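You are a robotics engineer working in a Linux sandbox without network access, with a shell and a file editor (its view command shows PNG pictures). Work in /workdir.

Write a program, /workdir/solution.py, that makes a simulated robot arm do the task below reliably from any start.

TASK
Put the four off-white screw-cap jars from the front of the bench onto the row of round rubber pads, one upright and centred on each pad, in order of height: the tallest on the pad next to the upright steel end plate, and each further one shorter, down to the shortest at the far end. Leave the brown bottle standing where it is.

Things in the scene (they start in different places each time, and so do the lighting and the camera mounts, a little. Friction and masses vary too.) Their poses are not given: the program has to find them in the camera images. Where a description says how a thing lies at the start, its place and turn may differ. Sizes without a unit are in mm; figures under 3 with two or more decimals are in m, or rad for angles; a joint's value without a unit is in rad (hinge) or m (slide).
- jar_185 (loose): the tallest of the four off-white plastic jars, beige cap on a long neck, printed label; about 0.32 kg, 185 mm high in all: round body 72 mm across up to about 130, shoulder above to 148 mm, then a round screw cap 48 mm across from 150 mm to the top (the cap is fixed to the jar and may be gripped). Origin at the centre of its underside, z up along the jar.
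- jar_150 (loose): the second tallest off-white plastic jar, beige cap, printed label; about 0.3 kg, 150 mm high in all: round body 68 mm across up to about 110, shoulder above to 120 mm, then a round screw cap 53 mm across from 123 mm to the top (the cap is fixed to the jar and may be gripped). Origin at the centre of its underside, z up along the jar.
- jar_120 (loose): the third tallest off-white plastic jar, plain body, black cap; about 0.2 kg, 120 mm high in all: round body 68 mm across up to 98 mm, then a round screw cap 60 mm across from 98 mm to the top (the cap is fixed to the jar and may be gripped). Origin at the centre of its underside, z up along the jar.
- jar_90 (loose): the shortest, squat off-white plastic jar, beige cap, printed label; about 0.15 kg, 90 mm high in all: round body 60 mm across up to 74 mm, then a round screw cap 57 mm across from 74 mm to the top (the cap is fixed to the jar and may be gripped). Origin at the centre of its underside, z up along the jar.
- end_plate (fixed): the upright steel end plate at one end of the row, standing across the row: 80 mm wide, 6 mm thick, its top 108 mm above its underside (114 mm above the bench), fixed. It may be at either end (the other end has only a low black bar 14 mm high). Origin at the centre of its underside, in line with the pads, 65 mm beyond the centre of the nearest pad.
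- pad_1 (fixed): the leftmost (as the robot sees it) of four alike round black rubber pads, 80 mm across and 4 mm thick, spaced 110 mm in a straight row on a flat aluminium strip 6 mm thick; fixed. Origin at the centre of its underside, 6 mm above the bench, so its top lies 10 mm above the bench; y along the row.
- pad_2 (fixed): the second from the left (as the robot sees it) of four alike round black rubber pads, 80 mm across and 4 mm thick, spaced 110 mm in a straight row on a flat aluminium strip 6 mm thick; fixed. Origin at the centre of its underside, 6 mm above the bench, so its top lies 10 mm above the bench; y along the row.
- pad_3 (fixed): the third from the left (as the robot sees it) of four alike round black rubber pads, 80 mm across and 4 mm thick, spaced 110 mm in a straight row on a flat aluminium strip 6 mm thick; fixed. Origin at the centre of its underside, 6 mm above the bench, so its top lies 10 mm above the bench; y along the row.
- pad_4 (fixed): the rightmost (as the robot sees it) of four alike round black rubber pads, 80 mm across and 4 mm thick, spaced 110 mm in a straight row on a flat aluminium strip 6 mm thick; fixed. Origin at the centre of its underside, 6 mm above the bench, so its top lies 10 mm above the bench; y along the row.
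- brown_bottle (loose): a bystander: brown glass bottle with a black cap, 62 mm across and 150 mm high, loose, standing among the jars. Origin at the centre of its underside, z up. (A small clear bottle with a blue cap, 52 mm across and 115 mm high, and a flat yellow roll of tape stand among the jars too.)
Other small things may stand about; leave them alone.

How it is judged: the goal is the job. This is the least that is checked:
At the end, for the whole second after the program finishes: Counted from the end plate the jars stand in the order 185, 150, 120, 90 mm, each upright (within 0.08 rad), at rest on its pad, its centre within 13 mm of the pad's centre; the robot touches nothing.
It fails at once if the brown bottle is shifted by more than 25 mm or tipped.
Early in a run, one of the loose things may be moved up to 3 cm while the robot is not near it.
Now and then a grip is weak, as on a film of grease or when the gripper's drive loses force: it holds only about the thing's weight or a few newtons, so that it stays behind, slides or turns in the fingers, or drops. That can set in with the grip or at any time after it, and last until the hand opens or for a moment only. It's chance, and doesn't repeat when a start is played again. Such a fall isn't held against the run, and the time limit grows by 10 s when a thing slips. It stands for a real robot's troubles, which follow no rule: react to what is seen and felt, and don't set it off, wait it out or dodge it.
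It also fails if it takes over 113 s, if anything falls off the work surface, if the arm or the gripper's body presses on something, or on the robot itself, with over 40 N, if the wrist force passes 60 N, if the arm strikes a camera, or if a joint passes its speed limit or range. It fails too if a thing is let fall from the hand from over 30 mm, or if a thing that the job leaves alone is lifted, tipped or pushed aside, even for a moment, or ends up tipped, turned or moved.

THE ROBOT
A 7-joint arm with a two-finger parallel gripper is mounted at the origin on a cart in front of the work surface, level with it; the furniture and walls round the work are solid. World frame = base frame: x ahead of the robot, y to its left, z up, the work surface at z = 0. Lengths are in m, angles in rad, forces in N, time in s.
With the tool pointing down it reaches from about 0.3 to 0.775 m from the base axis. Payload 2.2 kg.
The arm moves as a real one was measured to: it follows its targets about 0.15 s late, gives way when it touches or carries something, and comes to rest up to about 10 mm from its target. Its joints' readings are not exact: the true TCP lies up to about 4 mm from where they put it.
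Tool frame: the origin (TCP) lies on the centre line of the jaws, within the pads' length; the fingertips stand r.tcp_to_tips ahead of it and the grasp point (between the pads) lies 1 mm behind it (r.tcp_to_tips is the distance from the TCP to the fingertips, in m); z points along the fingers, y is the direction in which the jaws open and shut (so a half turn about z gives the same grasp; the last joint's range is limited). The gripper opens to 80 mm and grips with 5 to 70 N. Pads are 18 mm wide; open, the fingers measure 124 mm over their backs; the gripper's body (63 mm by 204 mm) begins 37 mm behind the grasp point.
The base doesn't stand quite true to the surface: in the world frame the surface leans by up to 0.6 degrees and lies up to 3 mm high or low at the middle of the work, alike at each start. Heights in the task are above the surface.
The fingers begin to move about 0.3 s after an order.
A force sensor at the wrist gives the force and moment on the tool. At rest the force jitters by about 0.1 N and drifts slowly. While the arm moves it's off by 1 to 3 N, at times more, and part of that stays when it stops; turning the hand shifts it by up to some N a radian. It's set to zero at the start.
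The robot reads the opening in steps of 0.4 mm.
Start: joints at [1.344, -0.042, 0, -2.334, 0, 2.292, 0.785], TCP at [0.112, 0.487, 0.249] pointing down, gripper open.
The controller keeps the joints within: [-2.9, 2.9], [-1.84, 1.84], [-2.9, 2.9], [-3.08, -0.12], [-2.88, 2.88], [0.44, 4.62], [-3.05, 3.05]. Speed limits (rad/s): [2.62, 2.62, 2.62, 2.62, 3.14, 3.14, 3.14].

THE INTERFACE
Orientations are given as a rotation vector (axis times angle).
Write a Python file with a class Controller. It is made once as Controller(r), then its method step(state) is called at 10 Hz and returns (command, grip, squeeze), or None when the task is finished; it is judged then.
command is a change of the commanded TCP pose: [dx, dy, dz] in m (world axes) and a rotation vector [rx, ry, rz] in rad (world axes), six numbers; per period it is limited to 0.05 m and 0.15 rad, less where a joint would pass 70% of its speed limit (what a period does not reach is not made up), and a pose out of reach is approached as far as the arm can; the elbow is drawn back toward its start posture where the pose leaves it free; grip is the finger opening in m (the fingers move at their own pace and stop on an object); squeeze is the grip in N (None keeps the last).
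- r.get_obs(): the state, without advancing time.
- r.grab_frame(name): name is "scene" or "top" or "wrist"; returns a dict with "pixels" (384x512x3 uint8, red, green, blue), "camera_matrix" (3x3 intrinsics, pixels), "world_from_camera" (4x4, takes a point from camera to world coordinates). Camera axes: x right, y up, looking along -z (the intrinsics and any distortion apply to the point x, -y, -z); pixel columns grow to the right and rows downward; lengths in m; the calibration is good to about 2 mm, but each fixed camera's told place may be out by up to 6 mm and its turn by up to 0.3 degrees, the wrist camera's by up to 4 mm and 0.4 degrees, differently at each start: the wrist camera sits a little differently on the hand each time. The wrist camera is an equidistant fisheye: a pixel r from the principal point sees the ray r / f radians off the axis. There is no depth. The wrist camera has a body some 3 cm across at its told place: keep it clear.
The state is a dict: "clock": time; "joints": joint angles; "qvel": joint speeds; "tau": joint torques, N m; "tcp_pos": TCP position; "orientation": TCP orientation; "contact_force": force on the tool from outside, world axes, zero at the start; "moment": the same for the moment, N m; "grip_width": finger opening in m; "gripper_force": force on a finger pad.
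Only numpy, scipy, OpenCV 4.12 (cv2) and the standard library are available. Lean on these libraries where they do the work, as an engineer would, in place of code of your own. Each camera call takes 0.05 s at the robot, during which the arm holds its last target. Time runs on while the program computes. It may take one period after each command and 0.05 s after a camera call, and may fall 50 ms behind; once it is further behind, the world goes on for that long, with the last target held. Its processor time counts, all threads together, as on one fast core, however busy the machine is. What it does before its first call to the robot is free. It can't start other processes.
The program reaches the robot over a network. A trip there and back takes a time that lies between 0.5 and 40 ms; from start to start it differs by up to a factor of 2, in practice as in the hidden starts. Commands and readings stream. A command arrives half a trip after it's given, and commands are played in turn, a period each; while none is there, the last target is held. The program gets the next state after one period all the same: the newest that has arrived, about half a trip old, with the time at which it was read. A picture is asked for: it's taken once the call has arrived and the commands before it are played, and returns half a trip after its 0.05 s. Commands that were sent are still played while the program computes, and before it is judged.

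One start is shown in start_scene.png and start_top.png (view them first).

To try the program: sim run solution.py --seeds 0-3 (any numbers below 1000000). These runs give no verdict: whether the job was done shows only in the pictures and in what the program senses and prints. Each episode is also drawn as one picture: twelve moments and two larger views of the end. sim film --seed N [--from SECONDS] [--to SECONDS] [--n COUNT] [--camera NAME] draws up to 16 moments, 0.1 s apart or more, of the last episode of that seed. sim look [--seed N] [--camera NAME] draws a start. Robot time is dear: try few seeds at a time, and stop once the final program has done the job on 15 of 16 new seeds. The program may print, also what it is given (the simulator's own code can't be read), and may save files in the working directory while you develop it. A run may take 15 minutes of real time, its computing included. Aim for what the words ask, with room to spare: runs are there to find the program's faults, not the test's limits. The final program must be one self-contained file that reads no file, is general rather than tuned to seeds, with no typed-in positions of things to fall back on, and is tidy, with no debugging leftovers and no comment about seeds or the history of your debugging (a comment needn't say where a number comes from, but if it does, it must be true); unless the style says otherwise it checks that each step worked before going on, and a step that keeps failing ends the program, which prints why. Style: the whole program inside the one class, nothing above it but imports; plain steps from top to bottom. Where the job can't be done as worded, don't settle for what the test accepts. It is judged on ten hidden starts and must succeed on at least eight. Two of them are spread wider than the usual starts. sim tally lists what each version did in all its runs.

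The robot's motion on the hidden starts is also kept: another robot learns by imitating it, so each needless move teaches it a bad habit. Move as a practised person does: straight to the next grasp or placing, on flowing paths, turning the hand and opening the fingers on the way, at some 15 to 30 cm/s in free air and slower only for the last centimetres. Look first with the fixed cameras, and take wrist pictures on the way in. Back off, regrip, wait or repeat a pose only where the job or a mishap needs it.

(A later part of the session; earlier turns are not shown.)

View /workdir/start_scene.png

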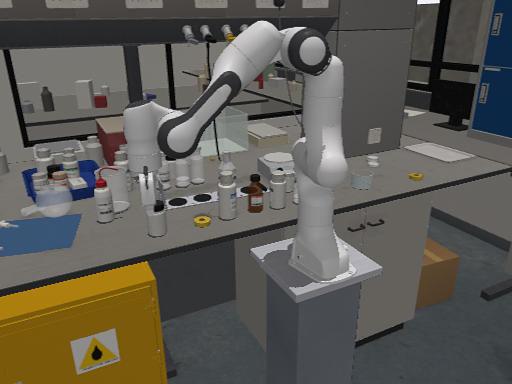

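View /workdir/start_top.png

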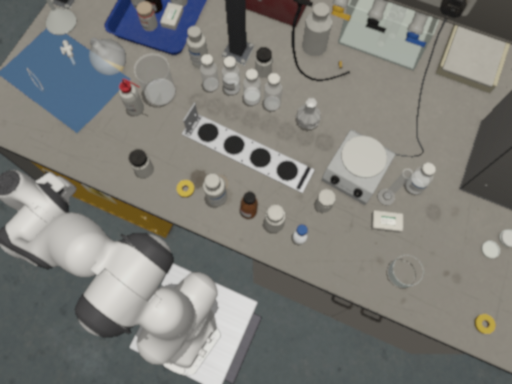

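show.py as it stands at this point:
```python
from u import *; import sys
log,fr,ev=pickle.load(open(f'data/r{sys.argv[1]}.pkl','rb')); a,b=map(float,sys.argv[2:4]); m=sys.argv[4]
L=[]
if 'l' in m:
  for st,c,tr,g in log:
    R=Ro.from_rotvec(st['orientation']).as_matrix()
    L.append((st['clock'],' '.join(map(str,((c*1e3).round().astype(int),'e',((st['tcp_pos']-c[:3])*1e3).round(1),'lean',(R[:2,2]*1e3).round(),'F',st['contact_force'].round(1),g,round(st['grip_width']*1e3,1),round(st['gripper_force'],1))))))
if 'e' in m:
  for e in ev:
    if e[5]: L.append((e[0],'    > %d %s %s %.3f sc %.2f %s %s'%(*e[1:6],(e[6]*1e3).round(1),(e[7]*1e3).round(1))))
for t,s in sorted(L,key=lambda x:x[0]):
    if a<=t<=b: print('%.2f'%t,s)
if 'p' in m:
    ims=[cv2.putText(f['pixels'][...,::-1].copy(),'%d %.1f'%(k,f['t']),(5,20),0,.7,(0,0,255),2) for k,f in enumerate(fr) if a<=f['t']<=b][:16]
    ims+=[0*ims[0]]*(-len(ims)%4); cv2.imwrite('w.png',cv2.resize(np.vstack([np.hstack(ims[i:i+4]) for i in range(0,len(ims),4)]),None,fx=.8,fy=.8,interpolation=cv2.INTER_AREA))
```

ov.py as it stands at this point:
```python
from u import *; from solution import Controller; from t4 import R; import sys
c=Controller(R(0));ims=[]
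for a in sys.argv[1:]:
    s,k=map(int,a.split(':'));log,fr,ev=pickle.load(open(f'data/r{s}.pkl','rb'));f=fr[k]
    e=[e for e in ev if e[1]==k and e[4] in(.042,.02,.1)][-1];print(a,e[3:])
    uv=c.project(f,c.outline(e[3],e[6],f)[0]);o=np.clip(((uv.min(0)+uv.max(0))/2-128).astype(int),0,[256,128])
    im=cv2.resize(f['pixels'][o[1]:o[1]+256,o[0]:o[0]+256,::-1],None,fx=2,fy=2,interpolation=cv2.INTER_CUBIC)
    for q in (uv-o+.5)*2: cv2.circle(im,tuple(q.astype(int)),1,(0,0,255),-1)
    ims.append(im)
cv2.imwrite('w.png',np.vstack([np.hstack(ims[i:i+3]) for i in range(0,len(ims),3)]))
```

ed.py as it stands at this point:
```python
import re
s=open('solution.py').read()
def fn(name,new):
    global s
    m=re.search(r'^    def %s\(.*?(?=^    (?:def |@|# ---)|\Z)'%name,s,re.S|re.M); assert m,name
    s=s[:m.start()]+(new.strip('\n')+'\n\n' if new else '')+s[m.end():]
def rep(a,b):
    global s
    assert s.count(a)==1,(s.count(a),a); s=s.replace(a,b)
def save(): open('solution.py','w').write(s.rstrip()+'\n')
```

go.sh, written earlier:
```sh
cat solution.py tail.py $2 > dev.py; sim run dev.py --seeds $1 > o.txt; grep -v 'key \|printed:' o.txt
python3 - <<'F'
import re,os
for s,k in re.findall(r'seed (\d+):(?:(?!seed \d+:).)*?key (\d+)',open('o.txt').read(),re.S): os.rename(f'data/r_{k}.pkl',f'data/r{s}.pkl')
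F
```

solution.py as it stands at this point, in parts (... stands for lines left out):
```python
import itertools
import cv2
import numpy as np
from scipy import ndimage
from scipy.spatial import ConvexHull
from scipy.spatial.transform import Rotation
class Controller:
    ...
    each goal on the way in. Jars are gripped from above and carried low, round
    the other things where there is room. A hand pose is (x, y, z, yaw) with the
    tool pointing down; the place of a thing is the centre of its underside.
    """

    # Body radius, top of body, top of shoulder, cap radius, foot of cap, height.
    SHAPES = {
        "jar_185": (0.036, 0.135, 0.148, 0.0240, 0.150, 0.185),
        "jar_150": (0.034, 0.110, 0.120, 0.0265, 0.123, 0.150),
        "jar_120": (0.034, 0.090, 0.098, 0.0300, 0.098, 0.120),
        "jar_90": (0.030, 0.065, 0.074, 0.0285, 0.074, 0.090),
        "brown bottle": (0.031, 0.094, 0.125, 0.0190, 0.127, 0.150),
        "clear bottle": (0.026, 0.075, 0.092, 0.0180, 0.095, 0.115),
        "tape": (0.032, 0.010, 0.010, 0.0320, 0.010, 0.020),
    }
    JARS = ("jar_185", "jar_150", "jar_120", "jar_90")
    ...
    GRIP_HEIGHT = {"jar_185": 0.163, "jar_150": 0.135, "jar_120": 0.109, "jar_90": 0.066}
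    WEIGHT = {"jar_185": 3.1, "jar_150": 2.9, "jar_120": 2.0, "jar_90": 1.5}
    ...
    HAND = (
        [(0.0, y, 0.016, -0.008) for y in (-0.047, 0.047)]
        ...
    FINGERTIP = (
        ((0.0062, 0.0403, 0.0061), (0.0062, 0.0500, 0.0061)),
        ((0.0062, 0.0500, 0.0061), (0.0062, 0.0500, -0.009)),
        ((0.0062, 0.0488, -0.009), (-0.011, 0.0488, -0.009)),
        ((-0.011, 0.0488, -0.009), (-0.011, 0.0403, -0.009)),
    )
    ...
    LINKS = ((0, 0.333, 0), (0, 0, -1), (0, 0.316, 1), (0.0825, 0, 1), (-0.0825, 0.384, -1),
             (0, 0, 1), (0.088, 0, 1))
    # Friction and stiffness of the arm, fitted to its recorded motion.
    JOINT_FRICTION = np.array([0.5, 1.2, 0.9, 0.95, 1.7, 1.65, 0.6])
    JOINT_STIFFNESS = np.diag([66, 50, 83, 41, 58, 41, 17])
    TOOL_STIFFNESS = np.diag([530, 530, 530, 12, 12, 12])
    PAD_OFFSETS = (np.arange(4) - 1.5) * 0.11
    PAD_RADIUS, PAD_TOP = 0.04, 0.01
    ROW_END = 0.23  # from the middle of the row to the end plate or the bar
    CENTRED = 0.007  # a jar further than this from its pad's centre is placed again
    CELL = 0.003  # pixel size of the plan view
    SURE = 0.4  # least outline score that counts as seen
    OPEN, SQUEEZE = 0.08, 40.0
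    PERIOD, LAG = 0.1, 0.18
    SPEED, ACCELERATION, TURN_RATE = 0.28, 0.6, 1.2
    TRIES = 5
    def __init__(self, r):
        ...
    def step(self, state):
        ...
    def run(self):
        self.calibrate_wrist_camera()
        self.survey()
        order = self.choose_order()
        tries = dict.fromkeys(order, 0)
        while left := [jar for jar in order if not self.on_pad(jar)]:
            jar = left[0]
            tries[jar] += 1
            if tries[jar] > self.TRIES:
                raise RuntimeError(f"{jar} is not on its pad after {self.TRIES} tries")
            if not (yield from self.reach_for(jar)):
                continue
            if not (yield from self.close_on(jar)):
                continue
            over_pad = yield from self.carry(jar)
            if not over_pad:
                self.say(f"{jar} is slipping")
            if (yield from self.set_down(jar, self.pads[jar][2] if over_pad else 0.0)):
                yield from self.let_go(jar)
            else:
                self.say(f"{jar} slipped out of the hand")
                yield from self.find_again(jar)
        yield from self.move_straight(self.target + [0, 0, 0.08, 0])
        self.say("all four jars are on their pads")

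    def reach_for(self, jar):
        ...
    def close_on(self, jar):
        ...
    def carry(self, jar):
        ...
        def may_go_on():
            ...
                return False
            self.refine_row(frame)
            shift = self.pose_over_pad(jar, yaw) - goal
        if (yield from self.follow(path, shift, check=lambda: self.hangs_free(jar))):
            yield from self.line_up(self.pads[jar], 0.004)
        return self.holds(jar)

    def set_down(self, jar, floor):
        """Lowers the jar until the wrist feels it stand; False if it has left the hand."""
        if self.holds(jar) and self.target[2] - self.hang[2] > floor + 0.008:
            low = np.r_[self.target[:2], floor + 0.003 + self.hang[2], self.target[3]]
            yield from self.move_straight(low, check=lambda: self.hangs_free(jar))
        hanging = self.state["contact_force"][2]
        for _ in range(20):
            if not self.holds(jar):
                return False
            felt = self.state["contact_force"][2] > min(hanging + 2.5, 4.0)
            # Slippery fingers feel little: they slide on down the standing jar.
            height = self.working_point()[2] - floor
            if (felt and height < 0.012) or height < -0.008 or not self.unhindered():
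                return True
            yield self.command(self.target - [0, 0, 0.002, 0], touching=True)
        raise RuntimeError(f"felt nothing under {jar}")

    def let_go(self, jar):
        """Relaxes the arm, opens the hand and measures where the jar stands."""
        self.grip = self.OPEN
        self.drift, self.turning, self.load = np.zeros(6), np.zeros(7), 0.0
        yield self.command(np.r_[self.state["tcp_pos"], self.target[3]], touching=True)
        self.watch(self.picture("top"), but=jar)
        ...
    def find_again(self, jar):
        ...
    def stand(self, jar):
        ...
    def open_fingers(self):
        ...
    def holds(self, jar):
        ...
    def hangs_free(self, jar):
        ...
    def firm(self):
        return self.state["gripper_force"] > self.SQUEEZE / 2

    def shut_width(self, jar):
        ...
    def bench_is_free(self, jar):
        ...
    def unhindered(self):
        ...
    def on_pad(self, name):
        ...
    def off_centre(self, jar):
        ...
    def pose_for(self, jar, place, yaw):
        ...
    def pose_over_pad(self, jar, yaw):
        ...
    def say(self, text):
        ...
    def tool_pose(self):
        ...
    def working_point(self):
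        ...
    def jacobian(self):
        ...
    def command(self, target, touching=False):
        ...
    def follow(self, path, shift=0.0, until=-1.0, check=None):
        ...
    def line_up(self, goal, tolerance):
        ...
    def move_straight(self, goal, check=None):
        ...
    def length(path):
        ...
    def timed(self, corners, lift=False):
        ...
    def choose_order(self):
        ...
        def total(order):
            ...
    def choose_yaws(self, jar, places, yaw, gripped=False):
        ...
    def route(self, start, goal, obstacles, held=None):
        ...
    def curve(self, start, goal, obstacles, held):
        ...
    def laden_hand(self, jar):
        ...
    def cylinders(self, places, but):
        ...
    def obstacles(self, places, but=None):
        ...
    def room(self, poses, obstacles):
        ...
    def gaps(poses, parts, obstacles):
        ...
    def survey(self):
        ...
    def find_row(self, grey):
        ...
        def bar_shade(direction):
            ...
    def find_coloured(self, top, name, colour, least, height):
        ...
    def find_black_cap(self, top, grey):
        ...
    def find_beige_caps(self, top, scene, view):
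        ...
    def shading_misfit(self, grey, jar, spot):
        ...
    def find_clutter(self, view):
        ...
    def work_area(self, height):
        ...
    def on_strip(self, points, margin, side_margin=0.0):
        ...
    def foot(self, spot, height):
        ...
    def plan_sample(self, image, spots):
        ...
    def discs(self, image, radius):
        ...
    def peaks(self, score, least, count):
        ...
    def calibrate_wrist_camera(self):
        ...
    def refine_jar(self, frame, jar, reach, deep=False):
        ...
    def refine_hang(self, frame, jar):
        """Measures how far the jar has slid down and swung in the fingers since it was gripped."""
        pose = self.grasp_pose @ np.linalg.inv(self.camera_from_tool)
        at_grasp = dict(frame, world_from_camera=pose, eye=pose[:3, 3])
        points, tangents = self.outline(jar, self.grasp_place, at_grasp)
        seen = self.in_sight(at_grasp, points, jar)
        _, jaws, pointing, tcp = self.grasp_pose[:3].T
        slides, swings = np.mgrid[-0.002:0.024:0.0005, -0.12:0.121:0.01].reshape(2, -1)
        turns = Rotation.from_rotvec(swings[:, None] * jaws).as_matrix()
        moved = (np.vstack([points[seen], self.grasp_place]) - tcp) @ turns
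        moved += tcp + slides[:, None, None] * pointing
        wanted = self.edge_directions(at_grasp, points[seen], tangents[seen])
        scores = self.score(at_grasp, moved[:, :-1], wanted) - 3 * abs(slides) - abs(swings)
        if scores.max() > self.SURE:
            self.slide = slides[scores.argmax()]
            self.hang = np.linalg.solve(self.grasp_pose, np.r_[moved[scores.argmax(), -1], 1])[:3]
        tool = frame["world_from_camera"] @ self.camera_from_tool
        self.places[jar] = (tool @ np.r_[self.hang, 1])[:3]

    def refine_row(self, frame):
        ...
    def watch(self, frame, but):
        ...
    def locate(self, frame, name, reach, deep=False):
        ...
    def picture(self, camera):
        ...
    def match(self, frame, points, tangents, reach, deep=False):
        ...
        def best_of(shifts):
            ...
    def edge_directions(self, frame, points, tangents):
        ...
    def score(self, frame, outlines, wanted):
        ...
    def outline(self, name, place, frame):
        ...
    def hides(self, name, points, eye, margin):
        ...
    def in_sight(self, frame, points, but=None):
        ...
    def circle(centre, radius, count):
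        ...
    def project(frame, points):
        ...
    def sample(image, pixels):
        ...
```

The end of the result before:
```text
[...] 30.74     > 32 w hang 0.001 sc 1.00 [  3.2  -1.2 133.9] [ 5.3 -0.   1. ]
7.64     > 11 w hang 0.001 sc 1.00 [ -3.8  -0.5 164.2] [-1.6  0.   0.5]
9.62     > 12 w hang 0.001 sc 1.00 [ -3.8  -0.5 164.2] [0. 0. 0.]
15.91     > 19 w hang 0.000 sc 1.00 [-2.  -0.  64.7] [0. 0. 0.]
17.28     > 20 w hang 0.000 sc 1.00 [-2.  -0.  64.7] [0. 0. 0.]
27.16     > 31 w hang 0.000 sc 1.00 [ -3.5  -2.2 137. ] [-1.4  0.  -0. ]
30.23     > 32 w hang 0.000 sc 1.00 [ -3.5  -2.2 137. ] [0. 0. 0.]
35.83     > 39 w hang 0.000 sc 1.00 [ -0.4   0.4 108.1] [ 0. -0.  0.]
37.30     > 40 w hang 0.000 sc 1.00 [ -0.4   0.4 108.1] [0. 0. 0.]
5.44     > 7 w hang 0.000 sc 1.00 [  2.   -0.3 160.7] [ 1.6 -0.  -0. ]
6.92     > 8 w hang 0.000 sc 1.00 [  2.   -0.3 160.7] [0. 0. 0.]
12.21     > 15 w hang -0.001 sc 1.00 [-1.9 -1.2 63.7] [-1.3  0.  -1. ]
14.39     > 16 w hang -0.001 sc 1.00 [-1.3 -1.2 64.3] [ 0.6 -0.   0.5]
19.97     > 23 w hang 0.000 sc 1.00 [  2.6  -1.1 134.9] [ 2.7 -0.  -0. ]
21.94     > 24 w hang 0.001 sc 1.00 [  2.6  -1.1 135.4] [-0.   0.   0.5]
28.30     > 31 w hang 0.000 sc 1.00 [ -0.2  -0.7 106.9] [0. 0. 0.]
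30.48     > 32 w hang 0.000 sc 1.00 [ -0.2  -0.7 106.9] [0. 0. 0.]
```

```bash
cd /workdir; f(){ echo "== $1"; python3 show.py $1 $2 $3 le | grep -v ' T \|bottle\|tape' | cut -c1-120; }; f 4 20.7 21.9; f 6 23 24.9; f 9 5.5 6.9; f 11 30.8 32; f 5 21.8 23.6; f 10 6.9 8.7; for s in 6 10; do python3 show.py $s 2 6 e | grep 'w jar_185\|hang'; done; python3 ov.py 6:4 6:8 10:4 10:10 5:26 5:34
```

View /workdir/w.png

View /workdir/pics/film_57_11.png

```text
== 4
20.86 [460 393 136 944] e [-0.6 -0.4 -2.1] lean [-2. -1.] F [0.1 0.7 0.1] 0.033 69.2 0.0
20.96 [460 393 136 944] e [-0.2 -0.6 -2.1] lean [-1. -0.] F [-0.4  0.6  0.2] 0.033 59.3 0.0
21.06 [460 393 139 944] e [ 0.1 -1.  -5.1] lean [-0. -1.] F [-0.4  0.7 -1. ] 0.033 52.2 39.9
21.06     > 26 w jar_150 0.016 sc 0.59 [461.8 391.3   0.7] [ 1.5 -1.7  0. ]
21.23 [460 393 137 944] e [ 0.1 -0.9 -3.1] lean [ 0. -1.] F [-0.1  1.  -0.8] 0.033 52.5 18.0
21.33 [460 393 135 944] e [ 0.9 -0.4 -0.3] lean [ 2. -0.] F [-1.1  0.3 -1.8] 0.033 52.5 10.9
21.43 [460 393 133 944] e [2.8 0.6 3.6] lean [5. 3.] F [ 0.   0.3 -0.2] 0.033 52.5 10.8
21.53 [460 393 131 944] e [3.1 0.5 5.7] lean [5. 4.] F [-0.6 -0.   0.9] 0.033 52.5 10.8
21.63 [460 393 129 944] e [3.  0.5 7.6] lean [4. 4.] F [-0.3  0.1  1.1] 0.033 52.5 10.8
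21.73 [460 393 127 944] e [2.9 0.5 9.4] lean [3. 5.] F [-0.1  0.3  1. ] 0.033 52.5 10.8
21.83 [460 393 125 944] e [ 2.9  0.1 10.6] lean [2. 4.] F [-0.2  0.6  1.1] 0.033 52.5 10.8
== 6
23.11 [  388  -457   134 -1056] e [-0.1  1.9 -1.8] lean [  3. -17.] F [-0.2 -2.5  0.3] 0.033 68.4 0.0
23.21 [  388  -457   134 -1056] e [ 0.3  2.1 -1.8] lean [  3. -18.] F [-0.2 -2.5  0.4] 0.033 58.6 0.0
23.31 [  388  -457   137 -1056] e [ 0.5  2.1 -4.8] lean [  4. -18.] F [-0.6 -2.7  0.1] 0.033 52.2 40.0
23.31     > 26 w jar_150 0.016 sc 0.62 [ 391.  -456.6   -0.7] [2.9 0.3 0. ]
23.48 [  388  -457   144 -1056] e [  0.5   1.9 -11.6] lean [  5. -17.] F [ 0.1 -2.4  1.1] 0.033 52.2 22.4
23.57 [  388  -457   142 -1056] e [ 1.4  1.  -8.5] lean [  7. -18.] F [ 0.  -1.8 -0.5] 0.033 52.5 6.8
23.68 [  388  -457   138 -1056] e [ 2.8 -0.8  0.1] lean [ 11. -20.] F [-0.3 -3.  -0.5] 0.033 52.5 6.7
23.77 [  388  -457   136 -1056] e [ 3.2 -1.9  8.1] lean [ 13. -20.] F [-0.9 -2.2  1. ] 0.033 52.2 6.7
23.88 [  388  -457   134 -1056] e [ 2.7 -1.7 10.3] lean [ 12. -21.] F [-0.5 -2.5  1.7] 0.033 52.2 6.7
23.98 [  388  -457   132 -1056] e [0.5 0.6 9.4] lean [  6. -16.] F [ 0.5 -2.4  0.4] 0.033 52.5 6.7
24.07 [  388  -457   130 -1056] e [-0.9  2.7  9.1] lean [  1. -12.] F [ 0.3 -2.3  0.6] 0.033 52.5 6.7
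24.18 [  388  -457   128 -1056] e [-1.2  3.6  9.8] lean [ -0. -11.] F [ 0.  -2.4  1.1] 0.033 52.5 6.7
24.27 [  388  -457   126 -1056] e [-1.3  4.  10.3] lean [ -1. -10.] F [-0.1 -2.4  0.8] 0.033 52.5 6.7
24.38 [  388  -457   124 -1056] e [-1.5  4.1 10.3] lean [-1. -9.] F [ 0.4 -1.9  1. ] 0.033 52.5 6.7
24.48 [  388  -457   122 -1056] e [-1.5  4.2 10.1] lean [-1. -9.] F [-0.4 -2.3  0.3] 0.033 52.5 6.7
24.57 [  388  -457   120 -1056] e [-1.5  4.2  9.9] lean [-1. -9.] F [ 0.  -2.2  1.3] 0.033 52.5 6.7
24.68 [  388  -457   118 -1056] e [-1.6  4.2  9.9] lean [-2. -9.] F [ 0.  -1.9  0.4] 0.033 52.5 6.7
24.77 [  388  -457   116 -1056] e [-1.   4.  10.7] lean [  0. -10.] F [ 0.2 -1.8  3.1] 0.033 52.5 6.6
24.88 [  388  -457   114 -1056] e [-0.4  4.  12.5] lean [  2. -11.] F [ 0.3 -1.9  3.8] 0.033 52.5 6.7
== 9
5.65 [ 495 -125   67 1244] e [ 1.7  1.  -0.9] lean [-1. -3.] F [-0.6 -0.2  0.1] 0.037000000000000005 69.2 0.0
5.75 [ 495 -125   67 1244] e [ 2.3  1.3 -0.7] lean [-0. -2.] F [ 0.5 -0.5 -0.3] 0.037000000000000005 59.3 2.5
5.85 [ 495 -125   71 1244] e [ 2.6  1.1 -3.8] lean [ 0. -2.] F [-0.8  0.4  2.1] 0.037000000000000005 58.2 40.0
5.85     > 6 w jar_90 0.016 sc 0.65 [ 496.2 -126.     1.5] [ 1.5 -0.9  0. ]
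6.03 [ 495 -125   69 1244] e [ 3.2  0.7 -2.1] lean [ 0. -2.] F [-0.   0.2  1. ] 0.037000000000000005 58.6 14.3
6.12 [ 495 -125   67 1244] e [3.4 0.3 0. ] lean [ 0. -2.] F [ 0.  -0.3 -1.4] 0.037000000000000005 58.6 14.0
6.22 [ 495 -125   65 1244] e [ 3.6 -0.2  2.4] lean [ 1. -2.] F [-0.1 -0.1  0.4] 0.037000000000000005 58.6 13.9
6.33 [ 495 -125   63 1244] e [ 3.6 -0.3  4.1] lean [ 1. -2.] F [-0.5 -0.3  1.2] 0.037000000000000005 58.6 13.9
6.42 [ 495 -125   61 1244] e [ 3.6 -0.1  5.6] lean [ 1. -1.] F [-0.3 -0.2  1.4] 0.037000000000000005 58.6 13.9
6.53 [ 495 -125   59 1244] e [3.7 0.1 7.2] lean [ 1. -0.] F [-0.1 -0.3  1.2] 0.037000000000000005 58.6 13.9
6.62 [ 495 -125   57 1244] e [3.7 0.2 8.5] lean [1. 1.] F [-0.5  0.   1.4] 0.037000000000000005 58.6 13.9
6.72 [ 495 -125   55 1244] e [3.7 0.3 9. ] lean [2. 1.] F [ 0.1 -0.6  1.5] 0.037000000000000005 58.6 13.9
6.83 [ 495 -125   53 1244] e [3.6 0.3 9. ] lean [3. 1.] F [ 0.7 -0.1  1.9] 0.037000000000000005 58.6 13.9
== 11
30.89 [ 543 -234  168 2344] e [-0.6  2.2 -4.7] lean [ 7. -9.] F [0.5 0.1 1.5] 0.028 47.6 40.0
30.89     > 30 w jar_185 0.016 sc 0.70 [ 542.7 -234.7    2.2] [ 0.  -0.3  0. ]
31.06 [ 543 -234  175 2344] e [ -0.5   1.8 -11.6] lean [ 7. -9.] F [-0.   0.3  1.3] 0.028 48.0 28.5
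31.16 [ 543 -234  184 2344] e [  0.5   1.3 -19.1] lean [  9. -10.] F [-0.2  0.3 -1.8] 0.028 48.0 27.3
31.26 [ 542 -234  194 2344] e [  3.1   0.3 -24.9] lean [ 13. -10.] F [ 0.6 -0.4 -2.4] 0.028 47.6 27.2
31.36 [ 542 -234  191 2344] e [  4.4   0.  -13.8] lean [11. -7.] F [ 1.4 -0.4 -2. ] 0.028 47.2 27.2
31.36     > 31 w hang 0.016 sc 1.00 [ -0.4  -1.1 177.3] [-0.  0. 16.]
31.53 [ 542 -234  196 2344] e [4.  0.4 0. ] lean [11. -5.] F [-0.6  1.   2. ] 0.08 38.6 0.0
31.63 [ 542 -234  196 2344] e [3.6 0.5 4.3] lean [13. -7.] F [0.6 0.2 1.7] 0.08 29.5 0.0
31.73 [ 542 -234  196 2344] e [2.3 0.9 3.1] lean [ 8. -8.] F [ 0.4  0.8 -0.3] 0.08 28.0 0.0
31.83 [ 542 -234  196 2344] e [1.5 1.3 2.7] lean [ 4. -7.] F [0.4 0.6 0.3] 0.08 28.0 0.0
31.93 [ 542 -234  196 2344] e [1.  1.5 2.5] lean [ 1. -7.] F [0.4 0.1 0.1] 0.08 32.9 0.0
== 5
21.88 [ 638  -56  204 1444] e [-24.6  17.9   7.4] lean [ 3. -4.] F [ 0.8  0.4 -3.2] 0.028 47.6 40.0
21.88     > 24 w hang 0.001 sc 1.00 [ -3.9  -1.2 163.9] [-1.6  0.  -1. ]
21.88     > 24 w row 0.000 sc 1.00 [ 3.5 -1.9 -0.8] [-1.3 -0.1 -1.5]
22.07 [ 642  -59  197 1444] e [-10.8   7.2  11.7] lean [-2. -4.] F [ 1.1 -1.3 -4.1] 0.028 47.6 40.0
22.17 [ 642  -60  190 1444] e [-7.   5.9 16. ] lean [-2. -4.] F [ 0.8 -0.2 -3.4] 0.028 47.6 40.0
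22.27 [ 643  -60  184 1444] e [-4.6  5.4 16.8] lean [-6. -2.] F [ 0.1  0.5 -2. ] 0.028 47.6 40.0
22.37 [ 643  -60  179 1444] e [-2.6  3.9 14.4] lean [-9. -0.] F [ 0.1  0.4 -3. ] 0.028 47.6 40.0
22.47 [ 643  -60  177 1444] e [-1.2  2.2  8.9] lean [-11.   0.] F [ 0.1  0.2 -4.1] 0.028 47.6 40.0
22.57 [ 643  -60  175 1444] e [-0.4  1.1  4.4] lean [-10.   1.] F [ 0.3 -1.  -4.1] 0.028 47.6 40.0
22.67 [ 643  -60  173 1444] e [0.4 0.8 2.5] lean [-8.  1.] F [ 0.1  0.4 -4.2] 0.028 47.6 40.0
22.77 [ 643  -60  171 1444] e [1.1 1.1 3.5] lean [-6.  2.] F [-0.2 -0.1 -2.2] 0.028 47.6 40.0
22.87 [ 644  -59  175 1444] e [0. 0. 0.] lean [-5.  2.] F [-1.5 -0.7  0.8] 0.08 47.6 40.0
22.97 [ 644  -59  175 1444] e [-0.   0.  -0.1] lean [-5.  3.] F [-1.8 -0.6  2. ] 0.08 47.6 40.0
23.14 [ 644  -59  175 1444] e [ 0.   0.7 -0. ] lean [-6.  4.] F [-1.4 -1.1  1. ] 0.08 47.6 40.0
23.24 [ 644  -59  175 1444] e [0.1 1.3 0. ] lean [-6.  3.] F [-0.3 -0.6  0.2] 0.08 49.1 0.1
23.34 [ 644  -59  175 1444] e [ 0.2  2.7 -0.1] lean [-6.  3.] F [-0.4  0.2  0.2] 0.08 57.5 0.0
23.44 [ 644  -59  175 1444] e [ 0.3  3.5 -0.2] lean [-7.  2.] F [ 0.2 -0.2 -0.2] 0.08 67.3 0.0
23.54 [ 644  -59  177 1444] e [ 0.2  3.3 -3.2] lean [-7.  0.] F [-0.4  0.1 -0.4] 0.08 77.1 0.0
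23.54     > 26 w row 0.000 sc 1.00 [ 3.1 -2.2  1. ] [-0.4 -0.3  1.8]
23.54     > 26 w jar_185 0.020 sc 0.74 [642.6 -59.   11. ] [1.5 3.5 0. ]
== 10
6.90 [ 608  -21  193 1344] e [-1.5 11.4 10.6] lean [-5. -7.] F [-0.2 -1.7 -2.7] 0.028 47.6 40.0
7.00 [ 608  -22  186 1344] e [-1.3  9.6 16.6] lean [-6. -3.] F [-0.2  0.8 -2.8] 0.028 47.6 40.0
7.10 [ 608  -23  181 1344] e [-1.5  6.6 18.3] lean [-9.  1.] F [-0.6  0.3 -3.3] 0.028 47.6 40.0
7.20 [ 608  -23  176 1344] e [-0.8  3.  16. ] lean [-9.  3.] F [-0.1 -0.9 -3.8] 0.028 47.6 40.0
7.30 [ 608  -23  173 1344] e [-0.4  0.7  9.8] lean [-9.  2.] F [-0.3 -1.3 -4. ] 0.028 47.6 40.0
7.40 [ 608  -23  171 1344] e [-0.3  0.5  4.6] lean [-7.  2.] F [-0.2  0.6 -3.4] 0.028 47.6 40.0
7.50 [ 608  -23  169 1344] e [-0.2  1.2  2.3] lean [-4.  3.] F [-0.2  0.2 -3.1] 0.028 47.6 40.0
7.60 [ 608  -23  167 1344] e [0.  2.1 2.7] lean [-2.  3.] F [ 0.  -0.2 -3.1] 0.028 47.6 40.0
7.70 [ 608  -23  165 1344] e [0.  2.9 4.1] lean [0. 5.] F [-0.  -0.3 -3. ] 0.028 47.6 40.0
7.80 [ 608  -23  163 1344] e [-0.2  3.1  4.9] lean [0. 5.] F [ 0.   0.2 -2.9] 0.028 47.6 40.0
7.90 [ 608  -20  167 1344] e [0. 0. 0.] lean [1. 5.] F [-2.6  0.3  4.8] 0.08 47.6 40.0
8.00 [ 608  -20  167 1344] e [ 0.1  0.1 -0.1] lean [1. 4.] F [-3.3  0.1  7.3] 0.08 47.6 40.0
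8.18 [ 608  -20  167 1344] e [0.  2.1 0.1] lean [-0. -1.] F [-0.   0.   1.3] 0.08 47.6 40.0
8.28 [ 608  -20  167 1344] e [0.  2.7 0.1] lean [-0. -3.] F [-0.4  0.1 -0.2] 0.08 49.9 0.0
8.38 [ 608  -20  167 1344] e [-0.1  2.8 -0.1] lean [-1. -3.] F [-0.1  0.2 -0.2] 0.08 58.6 0.0
8.47 [ 608  -20  167 1344] e [-0.2  2.5 -0.3] lean [-1. -2.] F [-0.  -0.1  0.3] 0.08 68.4 0.0
8.57 [ 608  -20  170 1344] e [-0.2  2.3 -3.4] lean [-2. -2.] F [-0.1  0.   0.1] 0.08 77.5 0.0
8.57     > 10 w row 0.000 sc 1.00 [ 0.5 -5.2 -0.8] [0.  0.3 0. ]
8.57     > 10 w jar_185 0.020 sc 0.67 [606.2 -18.3   9.2] [-2.3  2.2  0. ]
3.17     > 3 w jar_185 0.042 sc 0.67 [435.4 -38.8  -1.8] [ 0.8 -3.5 -1.8]
3.85     > 4 w jar_185 0.042 sc 0.69 [436.  -38.1  -4.8] [ 0.6  0.7 -3. ]
5.09     > 6 w jar_185 0.016 sc 0.49 [428.3 -57.2  -4.8] [ -7.7 -19.1   0. ]
5.83     > 8 w jar_185 0.020 sc 0.60 [428.6 -47.    0.8] [ 0.3 10.2  0. ]
3.03     > 3 w jar_185 0.042 sc 0.67 [457.8 120.6   0.7] [ 1.7 -0.9 -0.5]
3.71     > 4 w jar_185 0.042 sc 0.73 [458.7 118.5  -3.7] [ 0.8 -2.1 -4.4]
4.97     > 6 w jar_185 0.016 sc 0.77 [460.4 117.6  -3.7] [ 1.7 -0.9  0. ]
5.44     > 7 w hang -0.001 sc 1.00 [ -1.4   1.1 160.3] [ 0.   0.  -0.5]
6:4 ('jar_185', 0.042, np.float32(0.6863862), array([ 0.436 , -0.0381, -0.0048]), array([ 0.0006,  0.0007, -0.003 ]))
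6:8 ('jar_185', 0.02, np.float32(0.6033796), array([ 0.4286, -0.047 ,  0.0008]), array([0.0003, 0.0102, 0.    ]))
10:4 ('jar_185', 0.042, np.float32(0.73450357), array([ 0.4587,  0.1185, -0.0037]), array([ 0.0008, -0.0021, -0.0044]))
10:10 ('jar_185', 0.02, np.float32(0.66966796), array([ 0.6062, -0.0183,  0.0092]), array([-0.0023,  0.0022,  0.    ]))
5:26 ('jar_185', 0.02, np.float32(0.7431201), array([ 0.6426, -0.059 ,  0.011 ]), array([0.0015, 0.0035, 0.    ]))
5:34 ('jar_150', 0.02, np.float32(0.6021464), array([0.6442, 0.0402, 0.0116]), array([-0.0004, -0.0029,  0.    ]))
```

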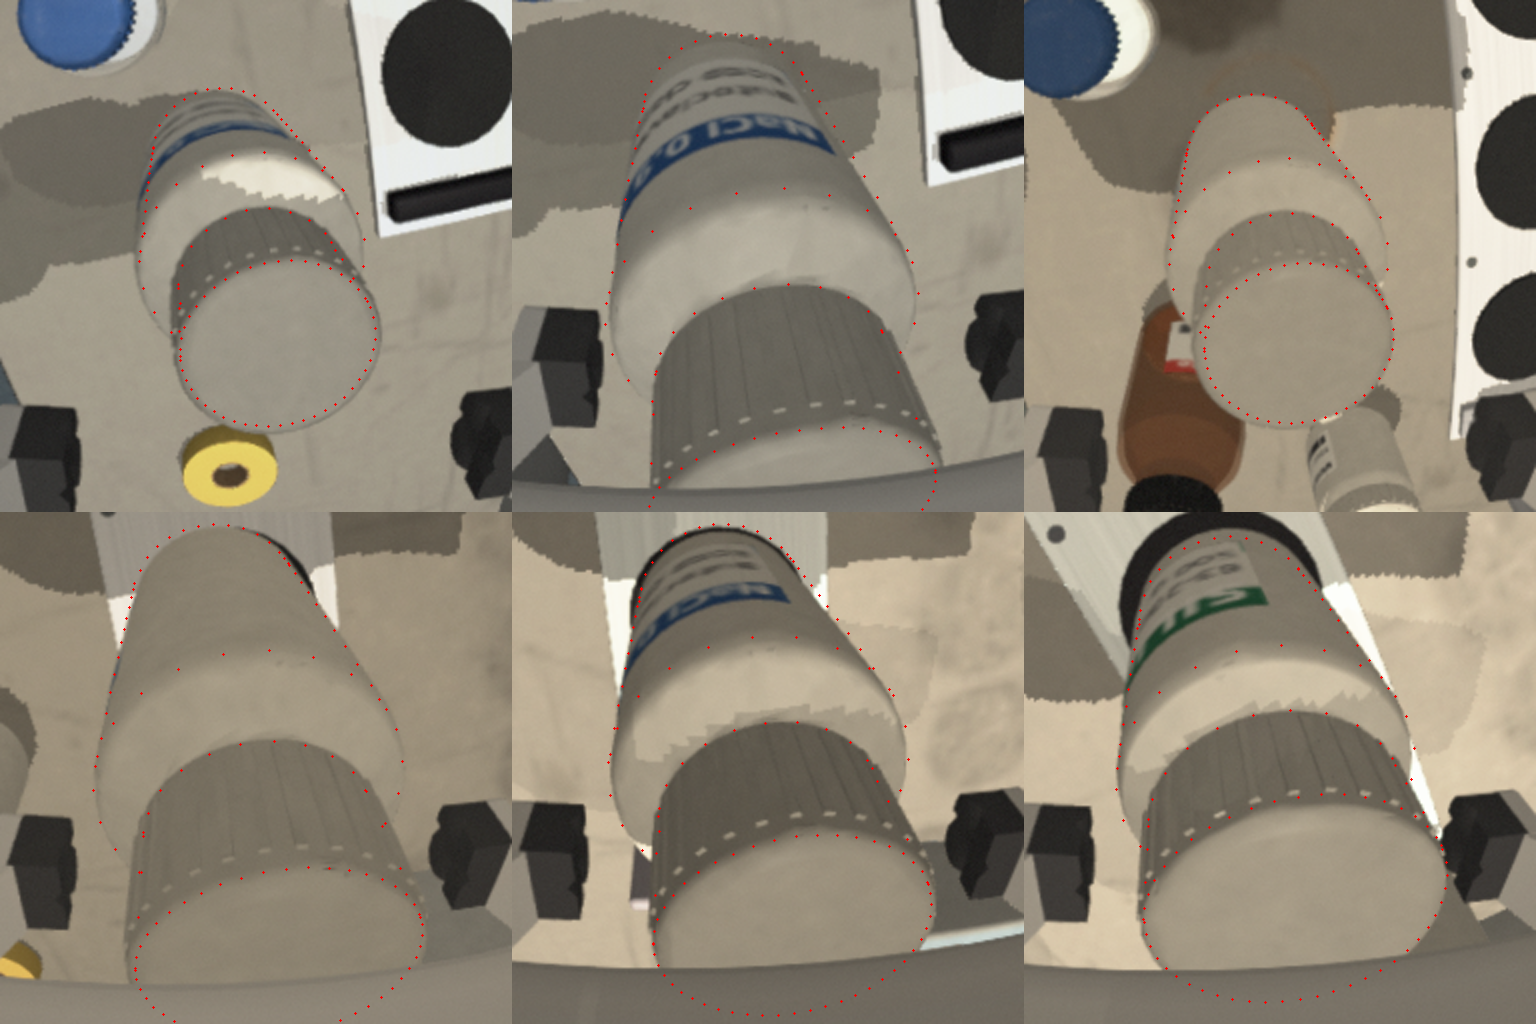

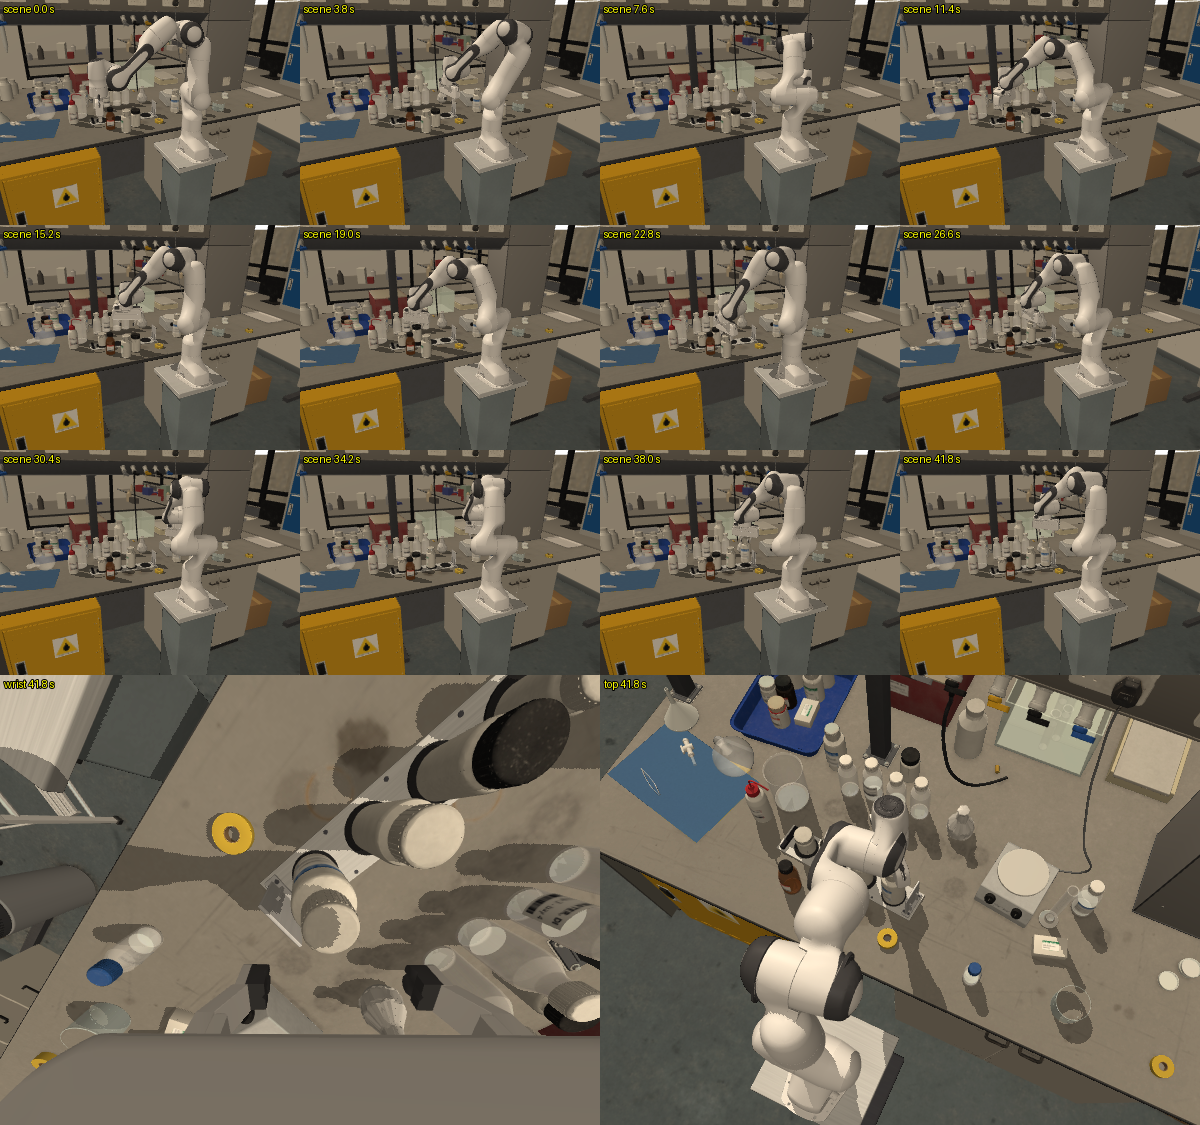

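```bash
cd /workdir; python3 - <<'E'
from ed import *
rep('0.148, 0.0240, 0.150, 0.185','0.148, 0.0248, 0.149, 0.185')
rep('> self.SQUEEZE / 2','> 0.82 * self.SQUEEZE')
rep('CENTRED = 0.007','CENTRED = 0.008')
fn('set_down','''
    def set_down(self, jar, floor):
        """Lowers the jar until the wrist feels it stand; False if it has left the hand."""
        if self.holds(jar) and self.target[2] - self.hang[2] > floor + 0.008:
            low = np.r_[self.target[:2], floor + 0.002 + self.hang[2], self.target[3]]
            yield from self.move_straight(low, check=lambda: self.hangs_free(jar))
        hanging = self.state["contact_force"][2]
        for _ in range(20):
            if not self.holds(jar):
                return False
            height = self.working_point()[2] - floor
            felt = self.state["contact_force"][2] > hanging + 2.5 and height < 0.012
            # Weak fingers feel little: they would slide on down the standing jar.
            if felt or not self.unhindered() or height < (-0.01 if self.firm() else 0.004):
                return True
            yield self.command(self.target - [0, 0, 0.0018, 0])
        raise RuntimeError(f"felt nothing under {jar}")
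''')
rep('''            if (yield from self.set_down(jar, self.pads[jar][2] if over_pad else 0.0)):''','''            floor = self.pads[jar][2] - (0.0 if over_pad else self.PAD_TOP)
            if (yield from self.set_down(jar, floor)):''')
rep('''        if scores.max() > self.SURE:
''','''        unmoved = scores[np.argmin(abs(slides) + abs(swings))]
        if scores.max() > max(self.SURE, unmoved + 0.07):
''')
save()
E
export OMP_NUM_THREADS=1 OPENBLAS_NUM_THREADS=1; python3 t4.py 0 40 | cut -c1-50 | awk '{printf "%s   ", $0; if(NR%3==0)print ""}'; sh go.sh 12-27 | grep -v drawn
```

```text
seed 12: ran (35.15 s, 0.84 s of it while the program computed)
  peaks (forces smoothed over 0.04 s; joint_speed as a share of its limit): {'wrist_N': 5.67, 'joint_speed': 0.33}
      4.7 s:   (T jar_150 25)
      8.5 s: jar_90 stands 3.0 mm from its pad's centre
     15.7 s: jar_120 stands 1.7 mm from its pad's centre
     24.0 s: jar_150 stands 5.3 mm from its pad's centre
     33.0 s: jar_185 stands 2.8 mm from its pad's centre
     33.8 s: all four jars are on their pads
seed 13: ran (41.0 s, 0.92 s of it while the program computed)
  peaks (forces smoothed over 0.04 s; joint_speed as a share of its limit): {'wrist_N': 10.6, 'joint_speed': 0.38}
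      5.1 s:   (T jar_90 27)
      5.6 s: jar_150 is slipping
      6.2 s: jar_150 stands 353.7 mm from its pad's centre
      7.6 s: jar_150 is slipping
      7.8 s: jar_150 slipped out of the hand
     14.7 s: jar_150 stands 2.0 mm from its pad's centre
     23.7 s: jar_90 stands 2.1 mm from its pad's centre
     31.1 s: jar_185 stands 3.4 mm from its pad's centre
     38.8 s: jar_120 stands 4.3 mm from its pad's centre
     39.7 s: all four jars are on their pads
seed 14: ran (38.37 s, 0.81 s of it while the program computed)
  peaks (forces smoothed over 0.04 s; joint_speed as a share of its limit): {'wrist_N': 9.62, 'joint_speed': 0.39}
      2.5 s:   (w clear bottle 12)
      7.6 s:   (T jar_90 16)
      8.1 s: jar_120 stands 4.6 mm from its pad's centre
     15.1 s: jar_185 stands 9.1 mm from its pad's centre
     18.8 s: jar_185 stands 6.7 mm from its pad's centre
     26.5 s: jar_150 stands 4.6 mm from its pad's centre
     36.1 s: jar_90 stands 0.9 mm from its pad's centre
     37.0 s: all four jars are on their pads
seed 15: ran (35.38 s, 0.98 s of it while the program computed)
  peaks (forces smoothed over 0.04 s; joint_speed as a share of its limit): {'wrist_N': 7.48, 'joint_speed': 0.46}
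      4.1 s:   (T jar_150 25)
      8.9 s: jar_120 stands 0.9 mm from its pad's centre
     17.2 s: jar_185 stands 4.0 mm from its pad's centre
     23.9 s: jar_150 stands 3.2 mm from its pad's centre
     33.2 s: jar_90 stands 2.0 mm from its pad's centre
     34.0 s: all four jars are on their pads
seed 16: ran (40.66 s, 0.92 s of it while the program computed)
  peaks (forces smoothed over 0.04 s; joint_speed as a share of its limit): {'wrist_N': 5.78, 'joint_speed': 0.43}
     10.4 s: jar_185 stands 2.7 mm from its pad's centre
     16.1 s: jar_90 is slipping
     16.7 s: jar_90 stands 500.6 mm from its pad's centre
     22.2 s: jar_90 stands 4.0 mm from its pad's centre
     25.8 s: jar_150 is slipping
     26.4 s: jar_150 stands 217.7 mm from its pad's centre
     31.2 s: jar_150 stands 6.9 mm from its pad's centre
     38.4 s: jar_120 stands 1.2 mm from its pad's centre
     39.3 s: all four jars are on their pads
seed 17: ran (42.98 s, 0.93 s of it while the program computed)
  peaks (forces smoothed over 0.04 s; joint_speed as a share of its limit): {'wrist_N': 7.71, 'joint_speed': 0.35}
      2.5 s:   (w brown bottle 12)
      8.0 s: jar_120 stands 3.1 mm from its pad's centre
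     15.2 s: jar_185 stands 2.4 mm from its pad's centre
     19.1 s: jar_150 is slipping
     19.7 s: jar_150 stands 499.5 mm from its pad's centre
     21.3 s: jar_150 is slipping
     23.1 s: jar_150 stands 497.6 mm from its pad's centre
     24.6 s: jar_150 is slipping
     26.4 s: jar_150 stands 495.6 mm from its pad's centre
     27.6 s: jar_150 is slipping
     28.2 s: jar_150 stands 494.1 mm from its pad's centre
     34.1 s: jar_150 stands 4.4 mm from its pad's centre
     40.8 s: jar_90 stands 4.5 mm from its pad's centre
     41.7 s: all four jars are on their pads
seed 18: ran (37.49 s, 0.87 s of it while the program computed)
  peaks (forces smoothed over 0.04 s; joint_speed as a share of its limit): {'wrist_N': 5.43, 'joint_speed': 0.37}
      4.5 s:   (T jar_90 18)
      8.4 s: jar_185 stands 1.8 mm from its pad's centre
     16.9 s: jar_90 stands 2.1 mm from its pad's centre
     27.6 s: jar_120 stands 0.7 mm from its pad's centre
     35.3 s: jar_150 stands 2.1 mm from its pad's centre
     36.2 s: all four jars are on their pads
seed 19: ran (37.98 s, 0.75 s of it while the program computed)
  peaks (forces smoothed over 0.04 s; joint_speed as a share of its limit): {'wrist_N': 9.68, 'joint_speed': 0.34}
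      7.7 s:   (T jar_120 28)
      8.2 s: jar_90 stands 2.2 mm from its pad's centre
     16.4 s: jar_185 stands 2.2 mm from its pad's centre
     23.5 s: jar_120 stands 1.3 mm from its pad's centre
     31.8 s: jar_150 stands 9.5 mm from its pad's centre
     35.8 s: jar_150 stands 2.9 mm from its pad's centre
     36.6 s: all four jars are on their pads
seed 20: ran (42.98 s, 0.85 s of it while the program computed)
  peaks (forces smoothed over 0.04 s; joint_speed as a share of its limit): {'wrist_N': 4.5, 'joint_speed': 0.46}
      8.5 s: jar_90 stands 0.7 mm from its pad's centre
     16.0 s:   (T jar_150 22)
     16.0 s:   (T jar_90 29)
     16.6 s: jar_185 stands 2.3 mm from its pad's centre
     21.7 s:   (T jar_90 28)
     25.7 s: jar_150 stands 7.4 mm from its pad's centre
     36.9 s:   (T jar_90 27)
     37.4 s: jar_120 stands 1.3 mm from its pad's centre
     41.7 s: all four jars are on their pads
seed 21: ran (39.93 s, 0.85 s of it while the program computed)
  peaks (forces smoothed over 0.04 s; joint_speed as a share of its limit): {'wrist_N': 5.53, 'joint_speed': 0.33}
      9.7 s:   (T jar_90 20)
     10.2 s: jar_185 stands 5.7 mm from its pad's centre
     14.1 s: jar_150 is slipping
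     15.8 s: jar_150 stands 336.5 mm from its pad's centre
     21.4 s: jar_150 stands 5.9 mm from its pad's centre
     28.2 s: jar_90 stands 3.1 mm from its pad's centre
     37.7 s: jar_120 stands 0.3 mm from its pad's centre
     38.6 s: all four jars are on their pads
seed 22: ran (36.5 s, 0.87 s of it while the program computed)
  peaks (forces smoothed over 0.04 s; joint_speed as a share of its limit): {'wrist_N': 8.45, 'joint_speed': 0.36}
      4.7 s: jar_90 is slipping
      4.8 s:   (T jar_185 17)
      5.3 s: jar_90 stands 158.7 mm from its pad's centre
      9.2 s: jar_90 stands 1.9 mm from its pad's centre
     16.5 s: jar_120 stands 0.2 mm from its pad's centre
     24.9 s: jar_185 stands 2.6 mm from its pad's centre
     34.3 s: jar_150 stands 2.0 mm from its pad's centre
     35.2 s: all four jars are on their pads
seed 23: ran (37.61 s, 0.98 s of it while the program computed)
  peaks (forces smoothed over 0.04 s; joint_speed as a share of its limit): {'wrist_N': 5.18, 'joint_speed': 0.38}
     10.4 s: jar_185 stands 3.6 mm from its pad's centre
     17.3 s: jar_90 stands 2.2 mm from its pad's centre
     27.4 s: jar_150 stands 3.8 mm from its pad's centre
     35.4 s: jar_120 stands 3.2 mm from its pad's centre
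     36.3 s: all four jars are on their pads
seed 24: ran (34.72 s, 0.92 s of it while the program computed)
  peaks (forces smoothed over 0.04 s; joint_speed as a share of its limit): {'wrist_N': 5.93, 'joint_speed': 0.5}
      4.7 s:   (T jar_185 25)
      8.5 s: jar_90 stands 3.2 mm from its pad's centre
     16.0 s: jar_185 stands 0.9 mm from its pad's centre
     24.9 s: jar_120 stands 1.5 mm from its pad's centre
     32.5 s: jar_150 stands 1.4 mm from its pad's centre
     33.4 s: all four jars are on their pads
seed 25: ran (39.23 s, 0.92 s of it while the program computed)
  peaks (forces smoothed over 0.04 s; joint_speed as a share of its limit): {'wrist_N': 6.23, 'joint_speed': 0.36}
      3.2 s:   (w clear bottle 14)
      7.7 s:   (T jar_90 26)
      8.2 s: jar_120 stands 3.0 mm from its pad's centre
     14.7 s: jar_150 stands 8.1 mm from its pad's centre
     18.6 s: jar_150 stands 2.8 mm from its pad's centre
     25.6 s: jar_185 stands 4.1 mm from its pad's centre
     37.0 s: jar_90 stands 5.3 mm from its pad's centre
     37.9 s: all four jars are on their pads
seed 26: ran (37.75 s, 0.88 s of it while the program computed)
  peaks (forces smoothed over 0.04 s; joint_speed as a share of its limit): {'wrist_N': 5.73, 'joint_speed': 0.36}
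      3.6 s:   (T jar_150 27)
      7.9 s: jar_185 stands 3.3 mm from its pad's centre
     15.1 s: jar_150 stands 8.3 mm from its pad's centre
     19.0 s: jar_150 stands 5.3 mm from its pad's centre
     26.2 s: jar_90 stands 4.4 mm from its pad's centre
     35.5 s: jar_120 stands 1.4 mm from its pad's centre
     36.4 s: all four jars are on their pads
seed 27: ran (35.83 s, 0.88 s of it while the program computed)
  peaks (forces smoothed over 0.04 s; joint_speed as a share of its limit): {'wrist_N': 5.8, 'joint_speed': 0.43}
      4.9 s: the grip on jar_150 is off centre
      5.6 s: jar_150 stands 141.1 mm from its pad's centre
      9.8 s: jar_150 stands 2.9 mm from its pad's centre
     16.9 s: jar_185 stands 3.1 mm from its pad's centre
     26.4 s: jar_90 stands 1.5 mm from its pad's centre
     33.6 s: jar_120 stands 1.5 mm from its pad's centre
     34.5 s: all four jars are on their pads
16 run
Traceback (most recent call last):
  File "/workdir/t4.py", line 23, in <module>
    o.append('%s h%d y%.1f>%.1f c%d/%d'%(j[4:],hh*1e3,p,yaw,c.clearance(j,s)*1e3,c.clearance(j,g)*1e3));pl[j]=c.pads[j]
                                                            ^^^^^^^^^^^
AttributeError: 'Controller' object has no attribute 'clearance'
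```

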